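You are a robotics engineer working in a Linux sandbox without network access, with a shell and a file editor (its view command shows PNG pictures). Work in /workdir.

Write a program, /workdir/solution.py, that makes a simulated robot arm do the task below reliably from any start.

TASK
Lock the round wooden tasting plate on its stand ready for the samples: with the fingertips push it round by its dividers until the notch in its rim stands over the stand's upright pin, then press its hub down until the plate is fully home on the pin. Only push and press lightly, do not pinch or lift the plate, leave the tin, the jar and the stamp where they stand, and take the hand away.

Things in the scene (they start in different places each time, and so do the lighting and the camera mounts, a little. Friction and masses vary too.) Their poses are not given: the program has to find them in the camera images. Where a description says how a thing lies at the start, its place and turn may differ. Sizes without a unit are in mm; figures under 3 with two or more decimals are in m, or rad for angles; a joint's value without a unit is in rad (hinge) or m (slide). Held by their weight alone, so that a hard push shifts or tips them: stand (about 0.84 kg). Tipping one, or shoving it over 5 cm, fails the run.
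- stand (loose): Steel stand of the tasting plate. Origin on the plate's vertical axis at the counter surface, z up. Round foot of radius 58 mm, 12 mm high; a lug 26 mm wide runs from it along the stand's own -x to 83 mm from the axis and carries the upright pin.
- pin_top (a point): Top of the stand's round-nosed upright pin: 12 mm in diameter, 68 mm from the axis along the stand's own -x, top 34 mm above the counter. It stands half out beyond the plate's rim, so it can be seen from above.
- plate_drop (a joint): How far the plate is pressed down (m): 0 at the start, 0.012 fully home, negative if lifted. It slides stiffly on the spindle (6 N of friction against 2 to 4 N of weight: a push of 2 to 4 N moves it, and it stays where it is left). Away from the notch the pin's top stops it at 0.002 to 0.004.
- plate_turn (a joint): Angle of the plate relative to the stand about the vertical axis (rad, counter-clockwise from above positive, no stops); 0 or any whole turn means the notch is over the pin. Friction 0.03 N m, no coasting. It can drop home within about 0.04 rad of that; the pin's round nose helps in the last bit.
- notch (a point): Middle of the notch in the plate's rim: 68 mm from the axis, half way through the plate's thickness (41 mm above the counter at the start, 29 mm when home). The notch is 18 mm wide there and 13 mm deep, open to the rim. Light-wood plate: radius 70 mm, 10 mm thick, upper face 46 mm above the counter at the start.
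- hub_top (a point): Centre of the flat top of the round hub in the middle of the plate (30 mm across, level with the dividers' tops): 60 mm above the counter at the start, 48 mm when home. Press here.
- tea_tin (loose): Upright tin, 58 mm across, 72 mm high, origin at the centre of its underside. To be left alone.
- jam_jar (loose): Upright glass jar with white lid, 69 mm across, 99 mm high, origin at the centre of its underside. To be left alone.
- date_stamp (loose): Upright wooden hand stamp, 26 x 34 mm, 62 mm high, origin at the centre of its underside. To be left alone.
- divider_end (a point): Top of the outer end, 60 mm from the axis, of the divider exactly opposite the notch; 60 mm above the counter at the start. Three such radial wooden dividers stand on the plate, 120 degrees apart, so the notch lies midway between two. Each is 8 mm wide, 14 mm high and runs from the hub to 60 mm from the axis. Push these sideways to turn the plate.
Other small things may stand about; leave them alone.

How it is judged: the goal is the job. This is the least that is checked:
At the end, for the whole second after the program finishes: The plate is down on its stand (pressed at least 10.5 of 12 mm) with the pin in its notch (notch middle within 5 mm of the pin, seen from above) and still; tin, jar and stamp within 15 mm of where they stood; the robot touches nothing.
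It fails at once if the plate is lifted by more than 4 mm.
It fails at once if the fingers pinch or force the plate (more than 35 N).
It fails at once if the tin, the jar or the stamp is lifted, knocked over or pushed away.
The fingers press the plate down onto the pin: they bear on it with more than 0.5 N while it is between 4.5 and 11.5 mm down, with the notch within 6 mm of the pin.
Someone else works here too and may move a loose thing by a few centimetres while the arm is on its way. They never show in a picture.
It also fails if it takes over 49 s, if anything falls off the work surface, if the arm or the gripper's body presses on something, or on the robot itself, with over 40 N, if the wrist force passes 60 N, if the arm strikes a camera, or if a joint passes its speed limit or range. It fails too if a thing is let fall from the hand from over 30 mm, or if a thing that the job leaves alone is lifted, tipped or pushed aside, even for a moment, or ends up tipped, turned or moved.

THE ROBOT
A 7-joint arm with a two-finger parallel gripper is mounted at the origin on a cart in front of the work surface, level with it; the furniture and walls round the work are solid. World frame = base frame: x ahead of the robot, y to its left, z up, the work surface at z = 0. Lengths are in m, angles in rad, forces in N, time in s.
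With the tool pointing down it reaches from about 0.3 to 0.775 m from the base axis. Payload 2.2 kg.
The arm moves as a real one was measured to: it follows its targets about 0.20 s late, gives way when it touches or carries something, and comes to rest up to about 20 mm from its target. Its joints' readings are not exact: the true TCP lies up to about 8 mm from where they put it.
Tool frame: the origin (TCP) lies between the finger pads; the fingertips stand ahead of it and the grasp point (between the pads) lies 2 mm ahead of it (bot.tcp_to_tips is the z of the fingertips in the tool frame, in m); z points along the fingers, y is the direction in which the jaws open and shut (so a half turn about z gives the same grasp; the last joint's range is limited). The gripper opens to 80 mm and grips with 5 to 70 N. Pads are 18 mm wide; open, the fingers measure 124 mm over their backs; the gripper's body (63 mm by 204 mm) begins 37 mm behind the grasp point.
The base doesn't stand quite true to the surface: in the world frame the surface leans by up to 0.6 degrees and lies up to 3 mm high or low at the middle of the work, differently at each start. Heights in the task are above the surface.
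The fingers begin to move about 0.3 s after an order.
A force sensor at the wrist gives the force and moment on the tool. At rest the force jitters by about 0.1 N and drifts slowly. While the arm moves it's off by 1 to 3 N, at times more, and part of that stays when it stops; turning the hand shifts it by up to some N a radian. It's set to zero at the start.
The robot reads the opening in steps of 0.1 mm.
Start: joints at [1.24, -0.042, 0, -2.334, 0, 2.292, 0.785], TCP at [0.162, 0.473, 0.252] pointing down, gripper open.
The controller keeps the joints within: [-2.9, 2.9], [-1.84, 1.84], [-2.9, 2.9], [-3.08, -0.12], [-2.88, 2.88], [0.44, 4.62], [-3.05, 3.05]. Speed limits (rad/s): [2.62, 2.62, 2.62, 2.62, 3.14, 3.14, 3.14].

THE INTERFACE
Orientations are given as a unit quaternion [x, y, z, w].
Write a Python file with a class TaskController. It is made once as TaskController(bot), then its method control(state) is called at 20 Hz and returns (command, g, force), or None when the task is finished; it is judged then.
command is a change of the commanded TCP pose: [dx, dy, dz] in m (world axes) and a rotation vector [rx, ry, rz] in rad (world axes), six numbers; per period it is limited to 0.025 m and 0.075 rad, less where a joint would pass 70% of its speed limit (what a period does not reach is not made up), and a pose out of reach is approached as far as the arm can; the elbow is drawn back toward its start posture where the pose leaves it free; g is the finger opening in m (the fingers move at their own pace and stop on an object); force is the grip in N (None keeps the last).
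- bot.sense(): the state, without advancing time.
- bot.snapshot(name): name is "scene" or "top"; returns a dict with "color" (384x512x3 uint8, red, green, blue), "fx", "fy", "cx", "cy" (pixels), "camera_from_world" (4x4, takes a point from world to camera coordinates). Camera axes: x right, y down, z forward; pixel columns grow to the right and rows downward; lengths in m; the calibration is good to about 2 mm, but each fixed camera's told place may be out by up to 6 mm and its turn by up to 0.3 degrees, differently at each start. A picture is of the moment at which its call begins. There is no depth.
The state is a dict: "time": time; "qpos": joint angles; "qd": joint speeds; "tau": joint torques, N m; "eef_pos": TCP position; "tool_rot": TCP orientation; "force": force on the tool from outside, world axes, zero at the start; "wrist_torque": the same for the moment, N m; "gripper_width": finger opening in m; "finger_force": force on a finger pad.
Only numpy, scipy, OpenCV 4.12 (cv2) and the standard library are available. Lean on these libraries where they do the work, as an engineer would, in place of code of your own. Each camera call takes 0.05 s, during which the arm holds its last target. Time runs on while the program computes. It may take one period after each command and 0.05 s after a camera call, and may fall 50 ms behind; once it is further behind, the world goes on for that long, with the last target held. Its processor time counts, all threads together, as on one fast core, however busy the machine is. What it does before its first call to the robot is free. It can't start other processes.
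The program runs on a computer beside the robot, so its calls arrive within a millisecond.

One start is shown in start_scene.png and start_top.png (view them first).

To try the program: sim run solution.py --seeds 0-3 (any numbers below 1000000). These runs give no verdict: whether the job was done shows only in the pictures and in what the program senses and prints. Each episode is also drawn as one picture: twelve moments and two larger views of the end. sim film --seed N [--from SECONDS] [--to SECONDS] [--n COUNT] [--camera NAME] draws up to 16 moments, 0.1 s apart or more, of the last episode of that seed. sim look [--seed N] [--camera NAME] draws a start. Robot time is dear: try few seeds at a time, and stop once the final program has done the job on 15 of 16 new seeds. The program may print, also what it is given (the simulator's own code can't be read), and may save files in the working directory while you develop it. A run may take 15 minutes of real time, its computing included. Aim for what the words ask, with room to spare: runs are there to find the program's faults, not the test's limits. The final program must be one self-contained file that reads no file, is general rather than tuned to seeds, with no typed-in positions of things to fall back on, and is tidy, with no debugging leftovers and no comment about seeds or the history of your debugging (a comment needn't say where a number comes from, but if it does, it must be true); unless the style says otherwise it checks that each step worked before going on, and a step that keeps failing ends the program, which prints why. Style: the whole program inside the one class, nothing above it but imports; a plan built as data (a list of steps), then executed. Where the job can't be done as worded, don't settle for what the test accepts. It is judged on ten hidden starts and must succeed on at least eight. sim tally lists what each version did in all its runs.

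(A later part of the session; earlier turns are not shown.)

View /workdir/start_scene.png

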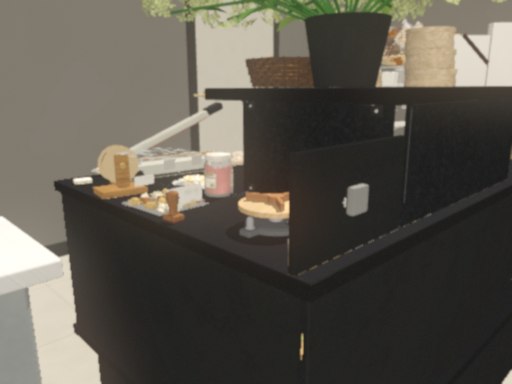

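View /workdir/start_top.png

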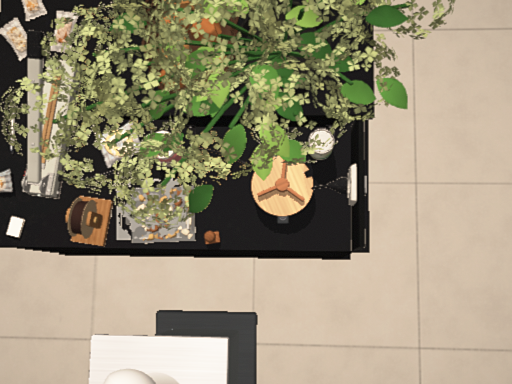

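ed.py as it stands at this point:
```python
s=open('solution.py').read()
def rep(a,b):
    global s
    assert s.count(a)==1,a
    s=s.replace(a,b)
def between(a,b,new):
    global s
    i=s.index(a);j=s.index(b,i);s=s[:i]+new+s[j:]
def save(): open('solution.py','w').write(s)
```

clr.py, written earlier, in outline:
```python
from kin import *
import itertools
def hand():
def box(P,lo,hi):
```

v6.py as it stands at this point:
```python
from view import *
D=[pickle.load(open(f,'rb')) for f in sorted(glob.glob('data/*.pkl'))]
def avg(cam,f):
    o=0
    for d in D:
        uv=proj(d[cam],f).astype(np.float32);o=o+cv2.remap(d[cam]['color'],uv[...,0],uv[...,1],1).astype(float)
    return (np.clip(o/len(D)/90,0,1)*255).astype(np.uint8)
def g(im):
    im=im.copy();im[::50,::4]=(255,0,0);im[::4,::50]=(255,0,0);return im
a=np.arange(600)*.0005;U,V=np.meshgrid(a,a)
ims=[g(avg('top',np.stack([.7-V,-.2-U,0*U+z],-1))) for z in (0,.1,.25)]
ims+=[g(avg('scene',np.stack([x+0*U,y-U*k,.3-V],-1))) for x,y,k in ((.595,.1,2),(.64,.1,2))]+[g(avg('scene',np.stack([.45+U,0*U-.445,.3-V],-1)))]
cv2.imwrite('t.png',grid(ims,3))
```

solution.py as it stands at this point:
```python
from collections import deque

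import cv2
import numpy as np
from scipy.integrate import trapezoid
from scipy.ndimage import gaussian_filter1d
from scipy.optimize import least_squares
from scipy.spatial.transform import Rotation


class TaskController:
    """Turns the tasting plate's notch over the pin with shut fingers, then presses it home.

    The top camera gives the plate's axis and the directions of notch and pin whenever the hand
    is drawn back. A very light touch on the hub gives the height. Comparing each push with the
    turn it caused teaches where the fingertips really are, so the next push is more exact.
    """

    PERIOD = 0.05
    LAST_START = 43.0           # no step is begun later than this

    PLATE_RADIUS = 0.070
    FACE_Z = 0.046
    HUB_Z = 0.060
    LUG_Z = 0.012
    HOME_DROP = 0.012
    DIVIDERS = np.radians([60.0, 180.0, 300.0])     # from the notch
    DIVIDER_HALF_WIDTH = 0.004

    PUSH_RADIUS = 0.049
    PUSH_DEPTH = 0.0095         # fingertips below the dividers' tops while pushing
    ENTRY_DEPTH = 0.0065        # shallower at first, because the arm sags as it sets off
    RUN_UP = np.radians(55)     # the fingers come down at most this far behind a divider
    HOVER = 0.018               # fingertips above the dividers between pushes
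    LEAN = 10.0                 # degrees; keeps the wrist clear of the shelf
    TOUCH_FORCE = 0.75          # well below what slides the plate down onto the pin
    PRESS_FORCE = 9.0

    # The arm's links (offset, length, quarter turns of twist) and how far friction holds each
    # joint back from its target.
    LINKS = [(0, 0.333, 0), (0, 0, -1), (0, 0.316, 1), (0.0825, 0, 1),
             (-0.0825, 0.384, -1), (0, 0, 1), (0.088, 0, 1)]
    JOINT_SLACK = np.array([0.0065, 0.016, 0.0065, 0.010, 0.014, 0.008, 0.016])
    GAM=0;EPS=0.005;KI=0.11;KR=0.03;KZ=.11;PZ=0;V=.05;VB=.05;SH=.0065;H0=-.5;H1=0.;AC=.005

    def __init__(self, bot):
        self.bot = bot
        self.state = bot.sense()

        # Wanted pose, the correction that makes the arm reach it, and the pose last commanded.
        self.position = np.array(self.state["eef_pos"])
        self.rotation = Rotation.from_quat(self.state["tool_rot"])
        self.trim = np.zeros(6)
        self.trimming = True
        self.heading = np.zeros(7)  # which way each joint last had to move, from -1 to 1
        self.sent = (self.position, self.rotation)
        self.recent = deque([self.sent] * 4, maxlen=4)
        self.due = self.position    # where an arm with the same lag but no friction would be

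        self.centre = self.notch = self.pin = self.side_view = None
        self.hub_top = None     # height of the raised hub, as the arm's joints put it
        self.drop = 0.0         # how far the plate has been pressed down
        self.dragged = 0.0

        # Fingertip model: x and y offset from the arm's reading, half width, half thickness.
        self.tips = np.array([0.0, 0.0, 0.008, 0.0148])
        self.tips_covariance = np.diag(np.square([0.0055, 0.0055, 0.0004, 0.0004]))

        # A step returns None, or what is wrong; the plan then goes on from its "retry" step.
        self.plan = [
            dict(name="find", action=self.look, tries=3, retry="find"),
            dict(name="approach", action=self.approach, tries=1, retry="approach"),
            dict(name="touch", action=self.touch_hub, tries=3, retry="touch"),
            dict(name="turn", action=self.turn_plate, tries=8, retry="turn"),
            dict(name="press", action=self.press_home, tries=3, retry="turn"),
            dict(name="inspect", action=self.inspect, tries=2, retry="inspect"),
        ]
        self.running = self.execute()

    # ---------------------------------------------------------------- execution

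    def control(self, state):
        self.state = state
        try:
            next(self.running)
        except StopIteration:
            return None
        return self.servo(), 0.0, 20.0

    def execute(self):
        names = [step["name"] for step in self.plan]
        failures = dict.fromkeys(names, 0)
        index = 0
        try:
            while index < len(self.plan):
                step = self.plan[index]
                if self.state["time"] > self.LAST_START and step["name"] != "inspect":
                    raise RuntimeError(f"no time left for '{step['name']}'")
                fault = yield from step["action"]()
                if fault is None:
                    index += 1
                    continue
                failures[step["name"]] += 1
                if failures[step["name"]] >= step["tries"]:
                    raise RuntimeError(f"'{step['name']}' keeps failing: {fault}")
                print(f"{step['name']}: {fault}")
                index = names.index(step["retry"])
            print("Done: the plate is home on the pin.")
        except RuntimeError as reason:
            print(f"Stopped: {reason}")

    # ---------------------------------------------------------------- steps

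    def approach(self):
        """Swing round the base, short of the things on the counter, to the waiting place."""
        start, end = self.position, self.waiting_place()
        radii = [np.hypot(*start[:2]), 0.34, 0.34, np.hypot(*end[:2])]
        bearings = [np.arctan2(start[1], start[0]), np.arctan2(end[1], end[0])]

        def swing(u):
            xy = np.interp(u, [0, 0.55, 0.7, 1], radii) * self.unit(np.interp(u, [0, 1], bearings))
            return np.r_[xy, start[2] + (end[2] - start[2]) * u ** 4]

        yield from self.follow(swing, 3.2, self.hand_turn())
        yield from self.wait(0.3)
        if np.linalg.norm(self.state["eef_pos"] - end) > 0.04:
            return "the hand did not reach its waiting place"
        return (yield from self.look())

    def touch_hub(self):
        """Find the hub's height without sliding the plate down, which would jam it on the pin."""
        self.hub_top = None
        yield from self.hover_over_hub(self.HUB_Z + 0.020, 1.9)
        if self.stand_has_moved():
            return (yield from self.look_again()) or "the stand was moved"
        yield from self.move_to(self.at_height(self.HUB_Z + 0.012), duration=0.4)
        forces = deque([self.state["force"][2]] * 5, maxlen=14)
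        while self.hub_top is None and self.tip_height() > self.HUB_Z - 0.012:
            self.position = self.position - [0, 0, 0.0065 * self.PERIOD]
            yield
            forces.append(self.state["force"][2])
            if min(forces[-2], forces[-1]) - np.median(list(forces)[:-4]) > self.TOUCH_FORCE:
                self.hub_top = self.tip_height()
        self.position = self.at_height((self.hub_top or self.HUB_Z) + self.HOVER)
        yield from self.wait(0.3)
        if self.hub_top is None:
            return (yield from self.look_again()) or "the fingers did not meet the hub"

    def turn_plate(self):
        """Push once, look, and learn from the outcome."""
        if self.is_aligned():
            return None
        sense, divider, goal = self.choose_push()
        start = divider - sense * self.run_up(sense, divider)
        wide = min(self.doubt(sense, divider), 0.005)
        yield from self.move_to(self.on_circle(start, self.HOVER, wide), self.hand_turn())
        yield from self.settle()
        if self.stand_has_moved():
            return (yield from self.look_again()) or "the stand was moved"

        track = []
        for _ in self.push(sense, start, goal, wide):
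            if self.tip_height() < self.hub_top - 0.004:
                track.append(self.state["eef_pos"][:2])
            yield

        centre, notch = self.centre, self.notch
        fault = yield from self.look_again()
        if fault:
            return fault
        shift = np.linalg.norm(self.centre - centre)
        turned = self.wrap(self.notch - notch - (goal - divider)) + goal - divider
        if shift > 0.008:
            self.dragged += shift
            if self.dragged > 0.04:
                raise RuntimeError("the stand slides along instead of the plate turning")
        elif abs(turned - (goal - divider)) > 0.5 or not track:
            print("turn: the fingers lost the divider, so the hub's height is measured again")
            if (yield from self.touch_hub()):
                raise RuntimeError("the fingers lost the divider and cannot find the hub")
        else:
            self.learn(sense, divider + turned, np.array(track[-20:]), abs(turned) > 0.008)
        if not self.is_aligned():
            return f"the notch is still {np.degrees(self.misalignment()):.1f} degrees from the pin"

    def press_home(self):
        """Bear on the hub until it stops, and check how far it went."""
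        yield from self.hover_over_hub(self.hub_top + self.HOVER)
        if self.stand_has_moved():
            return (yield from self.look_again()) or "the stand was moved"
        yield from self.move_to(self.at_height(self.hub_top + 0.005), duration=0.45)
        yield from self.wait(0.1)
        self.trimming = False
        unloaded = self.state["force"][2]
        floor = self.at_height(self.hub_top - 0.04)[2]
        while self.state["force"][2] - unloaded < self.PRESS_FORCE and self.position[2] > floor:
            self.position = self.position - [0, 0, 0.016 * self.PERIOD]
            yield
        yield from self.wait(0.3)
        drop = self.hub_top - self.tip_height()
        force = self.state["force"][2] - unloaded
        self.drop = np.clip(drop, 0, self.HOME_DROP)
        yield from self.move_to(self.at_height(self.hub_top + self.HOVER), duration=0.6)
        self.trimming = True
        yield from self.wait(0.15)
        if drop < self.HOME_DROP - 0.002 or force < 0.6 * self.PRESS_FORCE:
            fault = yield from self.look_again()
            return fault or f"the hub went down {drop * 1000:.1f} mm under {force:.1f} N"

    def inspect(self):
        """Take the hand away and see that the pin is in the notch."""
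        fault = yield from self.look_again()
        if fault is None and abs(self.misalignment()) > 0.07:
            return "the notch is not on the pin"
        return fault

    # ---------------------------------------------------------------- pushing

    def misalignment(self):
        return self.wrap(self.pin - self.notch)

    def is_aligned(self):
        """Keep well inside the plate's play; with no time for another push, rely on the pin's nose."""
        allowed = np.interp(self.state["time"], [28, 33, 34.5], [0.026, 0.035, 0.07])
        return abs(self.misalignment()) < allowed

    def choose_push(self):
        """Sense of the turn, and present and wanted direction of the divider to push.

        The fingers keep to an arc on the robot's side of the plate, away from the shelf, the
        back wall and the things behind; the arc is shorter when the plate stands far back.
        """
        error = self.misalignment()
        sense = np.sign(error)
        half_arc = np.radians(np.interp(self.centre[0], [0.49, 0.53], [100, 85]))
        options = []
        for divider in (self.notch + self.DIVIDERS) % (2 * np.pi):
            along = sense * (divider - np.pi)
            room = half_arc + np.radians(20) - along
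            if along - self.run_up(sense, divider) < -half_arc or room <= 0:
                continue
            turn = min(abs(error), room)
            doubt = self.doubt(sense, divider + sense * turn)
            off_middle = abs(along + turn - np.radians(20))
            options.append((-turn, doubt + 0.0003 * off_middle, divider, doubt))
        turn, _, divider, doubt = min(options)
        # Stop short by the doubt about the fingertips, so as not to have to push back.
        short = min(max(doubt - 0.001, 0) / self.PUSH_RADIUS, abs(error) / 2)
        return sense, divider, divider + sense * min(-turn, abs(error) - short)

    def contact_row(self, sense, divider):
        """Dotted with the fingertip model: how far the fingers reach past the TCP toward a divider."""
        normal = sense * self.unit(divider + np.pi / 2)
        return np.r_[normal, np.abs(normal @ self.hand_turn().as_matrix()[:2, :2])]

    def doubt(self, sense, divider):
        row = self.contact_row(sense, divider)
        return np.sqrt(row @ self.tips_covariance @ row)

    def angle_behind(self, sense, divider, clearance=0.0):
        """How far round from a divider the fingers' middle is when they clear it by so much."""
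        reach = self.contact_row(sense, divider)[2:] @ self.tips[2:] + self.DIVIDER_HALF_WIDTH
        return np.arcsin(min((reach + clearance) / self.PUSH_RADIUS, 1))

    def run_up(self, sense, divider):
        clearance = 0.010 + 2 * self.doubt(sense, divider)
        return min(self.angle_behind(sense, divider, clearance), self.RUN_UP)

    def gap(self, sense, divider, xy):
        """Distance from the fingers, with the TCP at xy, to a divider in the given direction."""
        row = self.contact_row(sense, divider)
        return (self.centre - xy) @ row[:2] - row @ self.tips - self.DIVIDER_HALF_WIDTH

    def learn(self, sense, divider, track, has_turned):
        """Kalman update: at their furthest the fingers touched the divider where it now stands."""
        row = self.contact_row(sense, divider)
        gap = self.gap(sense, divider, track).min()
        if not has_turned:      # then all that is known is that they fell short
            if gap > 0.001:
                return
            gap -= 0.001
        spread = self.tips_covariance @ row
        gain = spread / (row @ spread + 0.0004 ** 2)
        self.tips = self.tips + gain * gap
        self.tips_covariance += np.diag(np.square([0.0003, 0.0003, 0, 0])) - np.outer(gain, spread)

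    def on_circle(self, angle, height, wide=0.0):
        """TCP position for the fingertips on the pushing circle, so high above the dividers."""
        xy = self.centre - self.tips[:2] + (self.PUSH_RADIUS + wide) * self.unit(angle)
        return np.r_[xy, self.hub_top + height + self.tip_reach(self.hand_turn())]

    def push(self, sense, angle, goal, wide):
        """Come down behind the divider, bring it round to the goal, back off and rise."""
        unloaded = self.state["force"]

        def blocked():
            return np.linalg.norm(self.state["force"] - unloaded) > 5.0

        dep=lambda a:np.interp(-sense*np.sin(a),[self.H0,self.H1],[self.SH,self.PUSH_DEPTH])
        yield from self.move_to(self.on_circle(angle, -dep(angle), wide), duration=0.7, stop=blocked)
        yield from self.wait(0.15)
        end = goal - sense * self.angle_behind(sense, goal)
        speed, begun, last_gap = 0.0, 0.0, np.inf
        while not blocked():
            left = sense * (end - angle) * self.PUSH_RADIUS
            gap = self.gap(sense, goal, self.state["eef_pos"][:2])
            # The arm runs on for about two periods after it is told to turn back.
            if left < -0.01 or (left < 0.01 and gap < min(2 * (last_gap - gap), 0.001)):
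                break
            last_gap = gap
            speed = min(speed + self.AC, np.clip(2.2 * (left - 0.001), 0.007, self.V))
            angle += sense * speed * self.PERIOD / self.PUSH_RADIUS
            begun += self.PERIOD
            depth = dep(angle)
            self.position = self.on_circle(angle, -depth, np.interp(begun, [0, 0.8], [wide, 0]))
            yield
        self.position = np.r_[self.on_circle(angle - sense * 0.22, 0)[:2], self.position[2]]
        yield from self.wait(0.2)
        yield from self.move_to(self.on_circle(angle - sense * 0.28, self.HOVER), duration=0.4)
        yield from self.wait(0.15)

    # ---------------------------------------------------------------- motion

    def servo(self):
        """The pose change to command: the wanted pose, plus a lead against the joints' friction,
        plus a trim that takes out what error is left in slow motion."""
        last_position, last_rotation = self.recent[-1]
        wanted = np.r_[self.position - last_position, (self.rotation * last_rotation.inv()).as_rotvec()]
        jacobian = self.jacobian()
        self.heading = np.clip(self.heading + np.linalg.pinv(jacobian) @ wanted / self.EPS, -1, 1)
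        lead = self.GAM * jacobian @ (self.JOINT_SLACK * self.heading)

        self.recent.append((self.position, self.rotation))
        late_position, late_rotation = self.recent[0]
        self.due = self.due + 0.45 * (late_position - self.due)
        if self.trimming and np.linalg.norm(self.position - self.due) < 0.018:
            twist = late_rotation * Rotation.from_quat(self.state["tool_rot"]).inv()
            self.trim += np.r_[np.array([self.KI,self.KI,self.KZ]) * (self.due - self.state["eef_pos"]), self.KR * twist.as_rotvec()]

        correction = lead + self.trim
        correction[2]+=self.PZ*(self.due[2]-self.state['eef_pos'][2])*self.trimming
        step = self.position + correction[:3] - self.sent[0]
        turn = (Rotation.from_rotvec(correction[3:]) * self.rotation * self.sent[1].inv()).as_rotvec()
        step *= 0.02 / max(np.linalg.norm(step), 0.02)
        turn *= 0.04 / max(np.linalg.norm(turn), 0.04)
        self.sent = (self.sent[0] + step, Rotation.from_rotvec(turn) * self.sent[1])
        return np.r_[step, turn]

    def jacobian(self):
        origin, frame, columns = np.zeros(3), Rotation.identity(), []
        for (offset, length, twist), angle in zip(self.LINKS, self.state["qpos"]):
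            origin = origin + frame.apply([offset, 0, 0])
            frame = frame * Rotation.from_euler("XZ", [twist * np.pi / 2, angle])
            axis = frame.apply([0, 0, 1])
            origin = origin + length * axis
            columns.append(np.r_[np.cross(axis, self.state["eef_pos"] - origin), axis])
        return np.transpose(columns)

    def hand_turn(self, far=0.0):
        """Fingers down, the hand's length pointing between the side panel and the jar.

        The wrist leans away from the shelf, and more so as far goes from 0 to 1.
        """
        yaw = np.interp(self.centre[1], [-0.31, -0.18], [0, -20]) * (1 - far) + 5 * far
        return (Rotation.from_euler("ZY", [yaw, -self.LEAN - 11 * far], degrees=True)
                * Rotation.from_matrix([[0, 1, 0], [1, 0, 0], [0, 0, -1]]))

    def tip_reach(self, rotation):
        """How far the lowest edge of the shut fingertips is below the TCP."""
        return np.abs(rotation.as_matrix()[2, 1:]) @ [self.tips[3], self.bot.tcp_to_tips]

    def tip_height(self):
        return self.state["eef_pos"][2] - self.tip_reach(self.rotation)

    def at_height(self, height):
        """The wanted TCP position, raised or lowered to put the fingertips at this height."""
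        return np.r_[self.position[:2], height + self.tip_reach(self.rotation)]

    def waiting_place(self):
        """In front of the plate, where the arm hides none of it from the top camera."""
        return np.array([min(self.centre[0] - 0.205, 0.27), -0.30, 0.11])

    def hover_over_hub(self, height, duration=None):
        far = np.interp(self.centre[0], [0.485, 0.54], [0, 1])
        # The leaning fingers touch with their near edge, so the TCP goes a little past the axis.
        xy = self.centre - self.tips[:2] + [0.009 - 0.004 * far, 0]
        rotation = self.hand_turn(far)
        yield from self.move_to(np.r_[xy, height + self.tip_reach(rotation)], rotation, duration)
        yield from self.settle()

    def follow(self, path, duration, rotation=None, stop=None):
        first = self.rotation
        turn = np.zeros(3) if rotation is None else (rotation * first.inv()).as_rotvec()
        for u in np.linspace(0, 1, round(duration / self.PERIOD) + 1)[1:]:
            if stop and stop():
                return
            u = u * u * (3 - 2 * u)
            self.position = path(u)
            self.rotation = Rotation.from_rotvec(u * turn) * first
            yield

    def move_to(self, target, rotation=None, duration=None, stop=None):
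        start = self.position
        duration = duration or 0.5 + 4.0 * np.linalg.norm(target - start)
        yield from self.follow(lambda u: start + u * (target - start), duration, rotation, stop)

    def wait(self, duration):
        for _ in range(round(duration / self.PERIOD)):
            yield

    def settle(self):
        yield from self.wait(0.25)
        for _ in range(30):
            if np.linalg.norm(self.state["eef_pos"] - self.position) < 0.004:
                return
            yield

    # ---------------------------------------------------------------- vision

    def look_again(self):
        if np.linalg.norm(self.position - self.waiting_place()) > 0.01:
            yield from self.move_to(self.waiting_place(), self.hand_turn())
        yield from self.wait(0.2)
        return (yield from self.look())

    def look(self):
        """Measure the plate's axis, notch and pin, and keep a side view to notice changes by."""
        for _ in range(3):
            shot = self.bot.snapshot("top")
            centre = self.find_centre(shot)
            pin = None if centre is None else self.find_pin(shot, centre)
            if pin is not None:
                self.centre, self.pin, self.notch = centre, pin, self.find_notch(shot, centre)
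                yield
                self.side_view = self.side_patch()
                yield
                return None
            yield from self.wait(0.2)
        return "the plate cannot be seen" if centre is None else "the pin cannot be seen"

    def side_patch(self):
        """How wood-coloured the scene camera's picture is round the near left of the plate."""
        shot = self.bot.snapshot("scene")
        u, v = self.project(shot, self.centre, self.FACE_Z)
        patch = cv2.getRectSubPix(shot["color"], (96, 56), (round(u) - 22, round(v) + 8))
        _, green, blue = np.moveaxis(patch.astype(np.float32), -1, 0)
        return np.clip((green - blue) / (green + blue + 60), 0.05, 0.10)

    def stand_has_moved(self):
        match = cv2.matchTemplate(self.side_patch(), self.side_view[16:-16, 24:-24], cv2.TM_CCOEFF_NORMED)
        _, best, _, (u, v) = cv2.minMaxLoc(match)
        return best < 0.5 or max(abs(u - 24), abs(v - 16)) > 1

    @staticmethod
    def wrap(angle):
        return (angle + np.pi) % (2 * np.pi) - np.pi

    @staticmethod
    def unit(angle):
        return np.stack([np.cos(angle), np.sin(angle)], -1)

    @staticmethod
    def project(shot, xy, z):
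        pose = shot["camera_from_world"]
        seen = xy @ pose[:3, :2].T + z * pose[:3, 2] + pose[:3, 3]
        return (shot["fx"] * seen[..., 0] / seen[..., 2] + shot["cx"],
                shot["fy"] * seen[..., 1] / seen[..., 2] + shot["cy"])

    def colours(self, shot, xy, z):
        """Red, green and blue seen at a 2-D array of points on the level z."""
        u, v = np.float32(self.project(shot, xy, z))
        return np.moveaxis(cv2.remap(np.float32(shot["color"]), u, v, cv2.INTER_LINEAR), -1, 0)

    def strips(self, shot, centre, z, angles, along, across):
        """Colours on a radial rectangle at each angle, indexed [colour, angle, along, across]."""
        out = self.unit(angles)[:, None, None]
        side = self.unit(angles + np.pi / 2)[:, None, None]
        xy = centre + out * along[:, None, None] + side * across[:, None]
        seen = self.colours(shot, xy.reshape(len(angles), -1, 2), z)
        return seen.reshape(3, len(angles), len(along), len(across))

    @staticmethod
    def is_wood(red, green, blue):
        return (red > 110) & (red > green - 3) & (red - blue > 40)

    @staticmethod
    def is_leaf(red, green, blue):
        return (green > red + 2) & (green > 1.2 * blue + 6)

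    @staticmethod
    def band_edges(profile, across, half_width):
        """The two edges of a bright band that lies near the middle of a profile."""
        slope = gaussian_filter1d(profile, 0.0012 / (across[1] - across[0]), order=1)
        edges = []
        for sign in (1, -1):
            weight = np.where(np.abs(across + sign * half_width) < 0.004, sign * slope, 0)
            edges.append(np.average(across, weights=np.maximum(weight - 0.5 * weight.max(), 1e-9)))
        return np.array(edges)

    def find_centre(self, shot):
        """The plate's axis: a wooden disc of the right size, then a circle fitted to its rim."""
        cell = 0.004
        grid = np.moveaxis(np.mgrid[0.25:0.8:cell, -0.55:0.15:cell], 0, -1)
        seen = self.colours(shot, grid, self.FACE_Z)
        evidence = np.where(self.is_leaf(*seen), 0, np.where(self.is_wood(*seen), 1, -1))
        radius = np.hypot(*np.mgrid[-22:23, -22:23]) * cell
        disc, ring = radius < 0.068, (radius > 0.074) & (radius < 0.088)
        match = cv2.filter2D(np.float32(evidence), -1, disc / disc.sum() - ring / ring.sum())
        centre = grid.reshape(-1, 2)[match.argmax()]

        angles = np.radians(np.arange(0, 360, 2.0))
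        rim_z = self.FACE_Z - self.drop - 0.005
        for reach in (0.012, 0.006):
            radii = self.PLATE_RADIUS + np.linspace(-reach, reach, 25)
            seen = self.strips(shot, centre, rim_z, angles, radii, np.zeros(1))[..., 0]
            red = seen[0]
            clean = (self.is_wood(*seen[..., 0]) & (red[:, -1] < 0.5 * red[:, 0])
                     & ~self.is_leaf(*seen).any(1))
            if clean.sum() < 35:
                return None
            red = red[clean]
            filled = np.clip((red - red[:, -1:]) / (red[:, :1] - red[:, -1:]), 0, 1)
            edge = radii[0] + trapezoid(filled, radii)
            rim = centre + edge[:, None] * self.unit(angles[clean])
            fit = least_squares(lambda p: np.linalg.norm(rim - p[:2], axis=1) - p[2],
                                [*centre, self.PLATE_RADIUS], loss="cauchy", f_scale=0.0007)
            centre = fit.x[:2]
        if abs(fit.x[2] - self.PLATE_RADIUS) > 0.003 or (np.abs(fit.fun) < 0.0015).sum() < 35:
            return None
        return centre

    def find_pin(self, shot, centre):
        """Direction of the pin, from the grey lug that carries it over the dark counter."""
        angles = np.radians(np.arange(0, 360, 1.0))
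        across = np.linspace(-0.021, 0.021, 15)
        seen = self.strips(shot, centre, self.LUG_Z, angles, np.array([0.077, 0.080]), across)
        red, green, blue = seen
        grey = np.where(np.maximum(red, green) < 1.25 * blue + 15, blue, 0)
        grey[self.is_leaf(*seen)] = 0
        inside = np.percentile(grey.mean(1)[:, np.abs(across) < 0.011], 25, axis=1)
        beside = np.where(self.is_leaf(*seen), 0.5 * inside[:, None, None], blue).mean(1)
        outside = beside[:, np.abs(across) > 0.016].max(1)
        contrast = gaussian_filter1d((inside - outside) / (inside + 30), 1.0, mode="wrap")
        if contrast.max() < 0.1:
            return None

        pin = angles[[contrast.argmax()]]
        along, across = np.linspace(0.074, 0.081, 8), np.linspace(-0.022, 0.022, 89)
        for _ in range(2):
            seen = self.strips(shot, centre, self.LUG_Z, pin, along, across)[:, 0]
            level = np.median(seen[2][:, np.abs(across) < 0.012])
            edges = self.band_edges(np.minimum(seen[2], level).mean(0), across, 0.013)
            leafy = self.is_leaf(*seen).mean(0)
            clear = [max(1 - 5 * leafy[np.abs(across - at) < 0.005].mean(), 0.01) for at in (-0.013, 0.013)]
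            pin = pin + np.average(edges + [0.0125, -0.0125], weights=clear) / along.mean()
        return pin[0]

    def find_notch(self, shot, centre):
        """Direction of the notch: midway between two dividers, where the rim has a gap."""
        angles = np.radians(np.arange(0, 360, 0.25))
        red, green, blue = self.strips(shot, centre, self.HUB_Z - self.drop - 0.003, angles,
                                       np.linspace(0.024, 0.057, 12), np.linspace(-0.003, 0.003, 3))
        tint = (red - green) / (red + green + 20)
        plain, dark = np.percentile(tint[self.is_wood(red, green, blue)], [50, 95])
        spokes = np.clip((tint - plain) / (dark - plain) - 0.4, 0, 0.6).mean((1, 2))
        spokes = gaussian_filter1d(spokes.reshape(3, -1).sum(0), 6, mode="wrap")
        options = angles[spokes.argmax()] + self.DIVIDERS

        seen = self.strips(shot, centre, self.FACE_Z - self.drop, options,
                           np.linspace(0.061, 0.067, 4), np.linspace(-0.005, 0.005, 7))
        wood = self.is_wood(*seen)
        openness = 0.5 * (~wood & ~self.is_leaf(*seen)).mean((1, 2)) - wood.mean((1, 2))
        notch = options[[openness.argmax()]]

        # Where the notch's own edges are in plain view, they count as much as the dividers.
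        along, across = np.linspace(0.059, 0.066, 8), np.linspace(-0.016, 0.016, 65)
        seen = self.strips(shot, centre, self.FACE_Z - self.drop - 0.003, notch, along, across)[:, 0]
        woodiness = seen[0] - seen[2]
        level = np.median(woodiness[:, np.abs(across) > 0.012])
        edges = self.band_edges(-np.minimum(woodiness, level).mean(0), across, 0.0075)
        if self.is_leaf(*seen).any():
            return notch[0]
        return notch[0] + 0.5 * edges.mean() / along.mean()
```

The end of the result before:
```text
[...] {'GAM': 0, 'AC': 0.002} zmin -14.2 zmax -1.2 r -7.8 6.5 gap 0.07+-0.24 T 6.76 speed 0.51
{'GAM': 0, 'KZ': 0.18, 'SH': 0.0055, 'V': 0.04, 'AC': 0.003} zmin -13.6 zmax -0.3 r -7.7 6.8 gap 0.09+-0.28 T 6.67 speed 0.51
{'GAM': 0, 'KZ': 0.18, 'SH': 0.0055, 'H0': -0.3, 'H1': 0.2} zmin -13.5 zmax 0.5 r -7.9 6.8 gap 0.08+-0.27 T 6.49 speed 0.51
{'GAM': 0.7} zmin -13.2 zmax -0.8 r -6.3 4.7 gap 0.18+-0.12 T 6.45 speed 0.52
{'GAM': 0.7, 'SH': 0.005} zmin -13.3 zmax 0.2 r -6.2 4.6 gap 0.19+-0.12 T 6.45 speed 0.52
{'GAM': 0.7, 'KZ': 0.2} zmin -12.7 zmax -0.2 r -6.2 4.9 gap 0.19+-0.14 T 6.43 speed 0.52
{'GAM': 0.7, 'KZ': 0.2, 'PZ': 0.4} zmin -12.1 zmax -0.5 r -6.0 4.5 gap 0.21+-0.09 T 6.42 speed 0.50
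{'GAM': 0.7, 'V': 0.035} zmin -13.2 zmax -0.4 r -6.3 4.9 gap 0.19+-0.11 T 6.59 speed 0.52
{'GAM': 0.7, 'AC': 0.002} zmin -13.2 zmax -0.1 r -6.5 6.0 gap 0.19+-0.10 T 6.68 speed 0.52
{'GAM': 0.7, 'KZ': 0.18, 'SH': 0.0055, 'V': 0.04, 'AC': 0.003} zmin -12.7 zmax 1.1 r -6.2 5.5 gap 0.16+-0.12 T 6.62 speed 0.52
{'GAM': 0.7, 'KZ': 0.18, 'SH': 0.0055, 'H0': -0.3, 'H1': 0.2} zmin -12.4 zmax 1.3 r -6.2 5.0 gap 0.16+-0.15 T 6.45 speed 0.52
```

```bash
cd /workdir; python3 - <<'E'
from ed import *
rep("    GAM=0;EPS=0.005;KI=0.11;KR=0.03;KZ=.11;PZ=0;V=.05;VB=.05;SH=.0065;H0=-.5;H1=0.;AC=.005\n","")
rep("/ self.EPS","/ 0.005");rep("self.GAM * jac","0.7 * jac")
rep('''            self.trim += np.r_[np.array([self.KI,self.KI,self.KZ]) * (self.due - self.state["eef_pos"]), self.KR * twist.as_rotvec()]
''','''            error = np.r_[self.due - self.state["eef_pos"], twist.as_rotvec()]
            self.trim += self.TRIM_GAIN * error
''')
rep('''0.008, 0.016])
''','''0.008, 0.016])
    TRIM_GAIN = np.array([0.11, 0.11, 0.15, 0.03, 0.03, 0.03])
''')
rep("        correction[2]+=self.PZ*(self.due[2]-self.state['eef_pos'][2])*self.trimming\n","")
rep("self.AC","0.005");rep("self.V)","0.05)")
rep("        dep=lambda a:np.interp(-sense*np.sin(a),[self.H0,self.H1],[self.SH,self.PUSH_DEPTH])\n","")
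rep('''        yield from self.move_to(self.on_circle(angle, -dep(angle), wide), duration=0.7, stop=blocked)
''','''        entry = self.on_circle(angle, -self.push_depth(sense, angle), wide)
        yield from self.move_to(entry, duration=0.7, stop=blocked)
''')
rep("depth = dep(angle)","depth = self.push_depth(sense, angle)")
rep('''    def push(self''','''    def push_depth(self, sense, angle):
        """Fingertips below the dividers' tops: deeper when their raised, far edge leads."""
        slant = 2 * self.tips[3] * abs(self.hand_turn().as_matrix()[2, 1])
        outward = -sense * np.sin(angle)
        return np.interp(outward, [-0.5, 0], [0.0065, 0.007 + slant / 2])

    def push(self''')
between("    PUSH_DEPTH =","    RUN_UP","")
between("    LEAN =","    TOUCH_FORCE","")
between("    def hand_turn","    def tip_reach",'''    def hand_turn(self, over_hub=False):
        """Fingers down, the hand's length pointing between the side panel and the jar.

        The further back the fingers work, the more the wrist leans away from the shelf.
        """
        x, y = self.centre
        yaw = np.interp(y, [-0.31, -0.26, -0.20], [0, -15, -35])
        lean = np.interp(x, [0.485, 0.53], [6, 13])
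        if over_hub:
            lean = np.interp(x, [0.475, 0.54], [6, 21])
            yaw *= np.interp(x, [0.49, 0.52], [1, 0])
        return (Rotation.from_euler("ZY", [yaw, -lean], degrees=True)
                * Rotation.from_matrix([[0, 1, 0], [1, 0, 0], [0, 0, -1]]))

''')
between("        far = np.interp(self.centre[0]","        yield from self.move_to(np.r_[xy",'''        rotation = self.hand_turn(over_hub=True)
        # The leaning fingers touch with their near edge, so the TCP goes a little past the axis.
        xy = self.centre - self.tips[:2] + 0.006 * self.unit(np.arctan(np.divide(*rotation.as_matrix()[1::-1, 1])))
''')
between("        xy = self.centre - self.tips[:2] + 0.006","        yield from self.move_to(np.r_[xy",'''        xy = self.centre - self.tips[:2] + 0.007 * rotation.apply([0, 1, 0])[:2]
''')
rep("[0.49, 0.53], [100, 85]","[0.47, 0.53], [100, 81]")
save()
E
cat > c3.py <<'E'
from clr import *
import solution
V=solution.TaskController.__new__(solution.TaskController)
def cl(c,R,T):
    P=(np.array(T)[:,None]+R.apply(H)).reshape(-1,3);r={k:box(P,*b) for k,b in OB.items()}
    r['jar']=min(np.maximum(np.hypot(P[:,0]-x,P[:,1]-y)-.035,P[:,2]-.099).min() for x in(.55,.58) for y in(-.125,-.1,-.07,-.02) if np.hypot(x-c[0],y-c[1])>.12)
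    k=min(r,key=r.get);return '%3d %-6s'%(r[k]*1e3,k)
for x in(.42,.45,.48,.5,.515,.53,.545):
    o=[]
    for y in(-.16,-.19,-.22,-.25,-.28,-.31):
        V.centre=c=np.array([x,y]);W=np.interp(x,[.47,.53],[100,81])
        o.append(cl(c,V.hand_turn(True),[(x+.007,y,z) for z in(.048,.065,.082)])+cl(c,V.hand_turn(),[(x+.051*np.cos(a),y+.051*np.sin(a),z) for a in np.radians(180+np.linspace(-W,W,9)) for z in(.052,.078)]))
    print(x,' | '.join(o))
print(V.hand_turn().apply([0,1,0]))
E
python3 c3.py; OMP_NUM_THREADS=1 python3 fake.py "[{}]"
```

```text
0.42  21 stamp   7 jar    |  21 stamp  20 jar    |  21 stamp  25 stamp  |  31 tin    24 plug   |  30 tin     7 plug   |  30 tin     3 plug  
0.45  21 stamp   7 jar    |  21 stamp  18 jar    |  21 stamp  15 jar    |  28 tin    25 stamp  |  27 tin     8 plug   |  27 tin     0 plug  
0.48  18 stamp  19 jar    |  18 stamp  19 jar    |  18 stamp  16 jar    |  25 shelf  24 jar    |  25 shelf  10 plug   |  25 tin    -2 plug  
0.5  10 stamp  10 jar    |  10 stamp  10 jar    |  10 stamp   9 jar    |  14 shelf  18 jar    |  14 shelf  13 plug   |  16 shelf  -4 plug  
0.515   3 stamp  16 stamp  |   3 stamp  11 jar    |   8 shelf  12 jar    |   8 shelf  15 jar    |   8 shelf  14 plug   |   8 shelf  -5 plug  
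0.53   0 stamp  11 stamp  |   0 stamp   6 jar    |   4 shelf   7 jar    |   4 shelf  11 stamp  |   4 shelf  14 shelf  |   4 shelf -10 plug  
0.545   2 shelf   0 shelf  |   2 shelf  -2 jar    |   2 shelf  -1 shelf  |   2 shelf  -1 shelf  |   2 shelf   0 shelf  |   2 shelf -11 plug  
[0.97 0.00 0.22]
{} zmin -12.9 zmax -0.2 r -6.2 4.3 gap 0.17+-0.12 T 6.43 speed 0.63
```

```bash
cd /workdir; python3 - <<'E'
from ed import *
rep('''            lean = np.interp(x, [0.475, 0.54], [6, 21])
            yaw *= np.interp(x, [0.49, 0.52], [1, 0])
''','''            lean = np.interp(x, [0.475, 0.54], [6, 23])
            yaw = np.interp(x, [0.49, 0.52], [yaw, 12])
''')
rep('''        xy = self.centre - self.tips[:2] + 0.007 * rotation.apply([0, 1, 0])[:2]
''','''        past = np.interp(self.centre[0], [0.49, 0.53], [0.008, 0.003])
        xy = self.centre - self.tips[:2] + past * rotation.apply([0, 1, 0])[:2]
''')
rep("self.HUB_Z + 0.020, 1.9","self.HUB_Z + self.HOVER, 1.9")
save()
E
sed -i 's/(x+.007,y,z) for z in(.048,.065,.082)/(x+np.interp(x,[.49,.53],[.008,.003]),y,z) for z in(.048,.065,.08)/' c3.py; python3 c3.py
python3 - <<'E'
import subprocess,cv2,pickle,glob,numpy as np,solution
V=solution.TaskController.__new__(solution.TaskController);V.drop=0
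D=[pickle.load(open(f,'rb'))['top'] for f in sorted(glob.glob('data/*.pkl'))]
for s in range(5,36):
    p=subprocess.run(f'sim look --seed {s} --camera top',shell=True,capture_output=True,text=True).stdout.split()[-1]
    im=cv2.imread(p)[...,::-1].astype(int);d=min(D,key=lambda d:np.abs(d['color']-im).mean());c=V.find_centre(d)
    print(s,c.round(3),round(np.degrees(V.find_pin(d,c))),round(np.degrees(V.find_notch(d,c)))%360)
E
```

```text
0.42  21 stamp   7 jar    |  21 stamp  20 jar    |  21 stamp  25 stamp  |  31 tin    24 plug   |  30 tin     7 plug   |  30 tin     3 plug  
0.45  21 stamp   7 jar    |  21 stamp  18 jar    |  21 stamp  15 jar    |  28 tin    25 stamp  |  27 tin     8 plug   |  27 tin     0 plug  
0.48  18 stamp  19 jar    |  18 stamp  19 jar    |  18 stamp  16 jar    |  25 tin    24 jar    |  25 tin    10 plug   |  25 tin    -2 plug  
0.5   8 stamp  10 jar    |   8 stamp  10 jar    |   8 stamp   9 jar    |  16 shelf  18 jar    |  17 shelf  13 plug   |  17 shelf  -4 plug  
0.515   1 stamp  16 stamp  |   7 stamp  11 jar    |  10 shelf  12 jar    |  10 shelf  15 jar    |  10 shelf  14 plug   |  10 shelf  -5 plug  
0.53  -6 stamp  11 stamp  |   4 shelf   6 jar    |   4 shelf   7 jar    |   4 shelf  11 stamp  |   4 shelf  14 shelf  |   4 shelf -10 plug  
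0.545   2 shelf   0 shelf  |   2 shelf  -2 jar    |   2 shelf  -1 shelf  |   2 shelf  -1 shelf  |   2 shelf   0 shelf  |   2 shelf -11 plug  
[0.97 0.00 0.22]
5 [ 0.486 -0.276] 178 233
6 [ 0.458 -0.211] 180 136
7 [ 0.468 -0.212] 150 274
8 [ 0.471 -0.27 ] 178 101
9 [ 0.501 -0.254] 206 162
10 [ 0.455 -0.248] 173 356
11 [ 0.484 -0.288] 132 213
12 [ 0.447 -0.303] 130 267
13 [ 0.522 -0.232] 162 223
14 [ 0.465 -0.243] 229 89
15 [ 0.487 -0.277] 158 357
16 [ 0.499 -0.194] 164 17
17 [ 0.459 -0.186] 195 294
18 [ 0.463 -0.253] 167 118
19 [ 0.52  -0.191] 152 279
20 [ 0.469 -0.254] 169 322
21 [ 0.464 -0.199] 153 8
22 [ 0.45  -0.249] 190 359
23 [ 0.491 -0.28 ] 139 2
24 [ 0.474 -0.271] 191 28
25 [ 0.466 -0.286] 182 222
26 [ 0.478 -0.288] 186 93
27 [ 0.455 -0.312] 182 123
28 [ 0.446 -0.293] 151 205
29 [ 0.425 -0.252] 165 240
30 [ 0.465 -0.224] 184 82
31 [ 0.519 -0.277] 189 59
32 [ 0.496 -0.161] 188 60
33 [ 0.456 -0.199] 181 25
34 [ 0.422 -0.22 ] 191 6
35 [ 0.527 -0.204] 197 265
```

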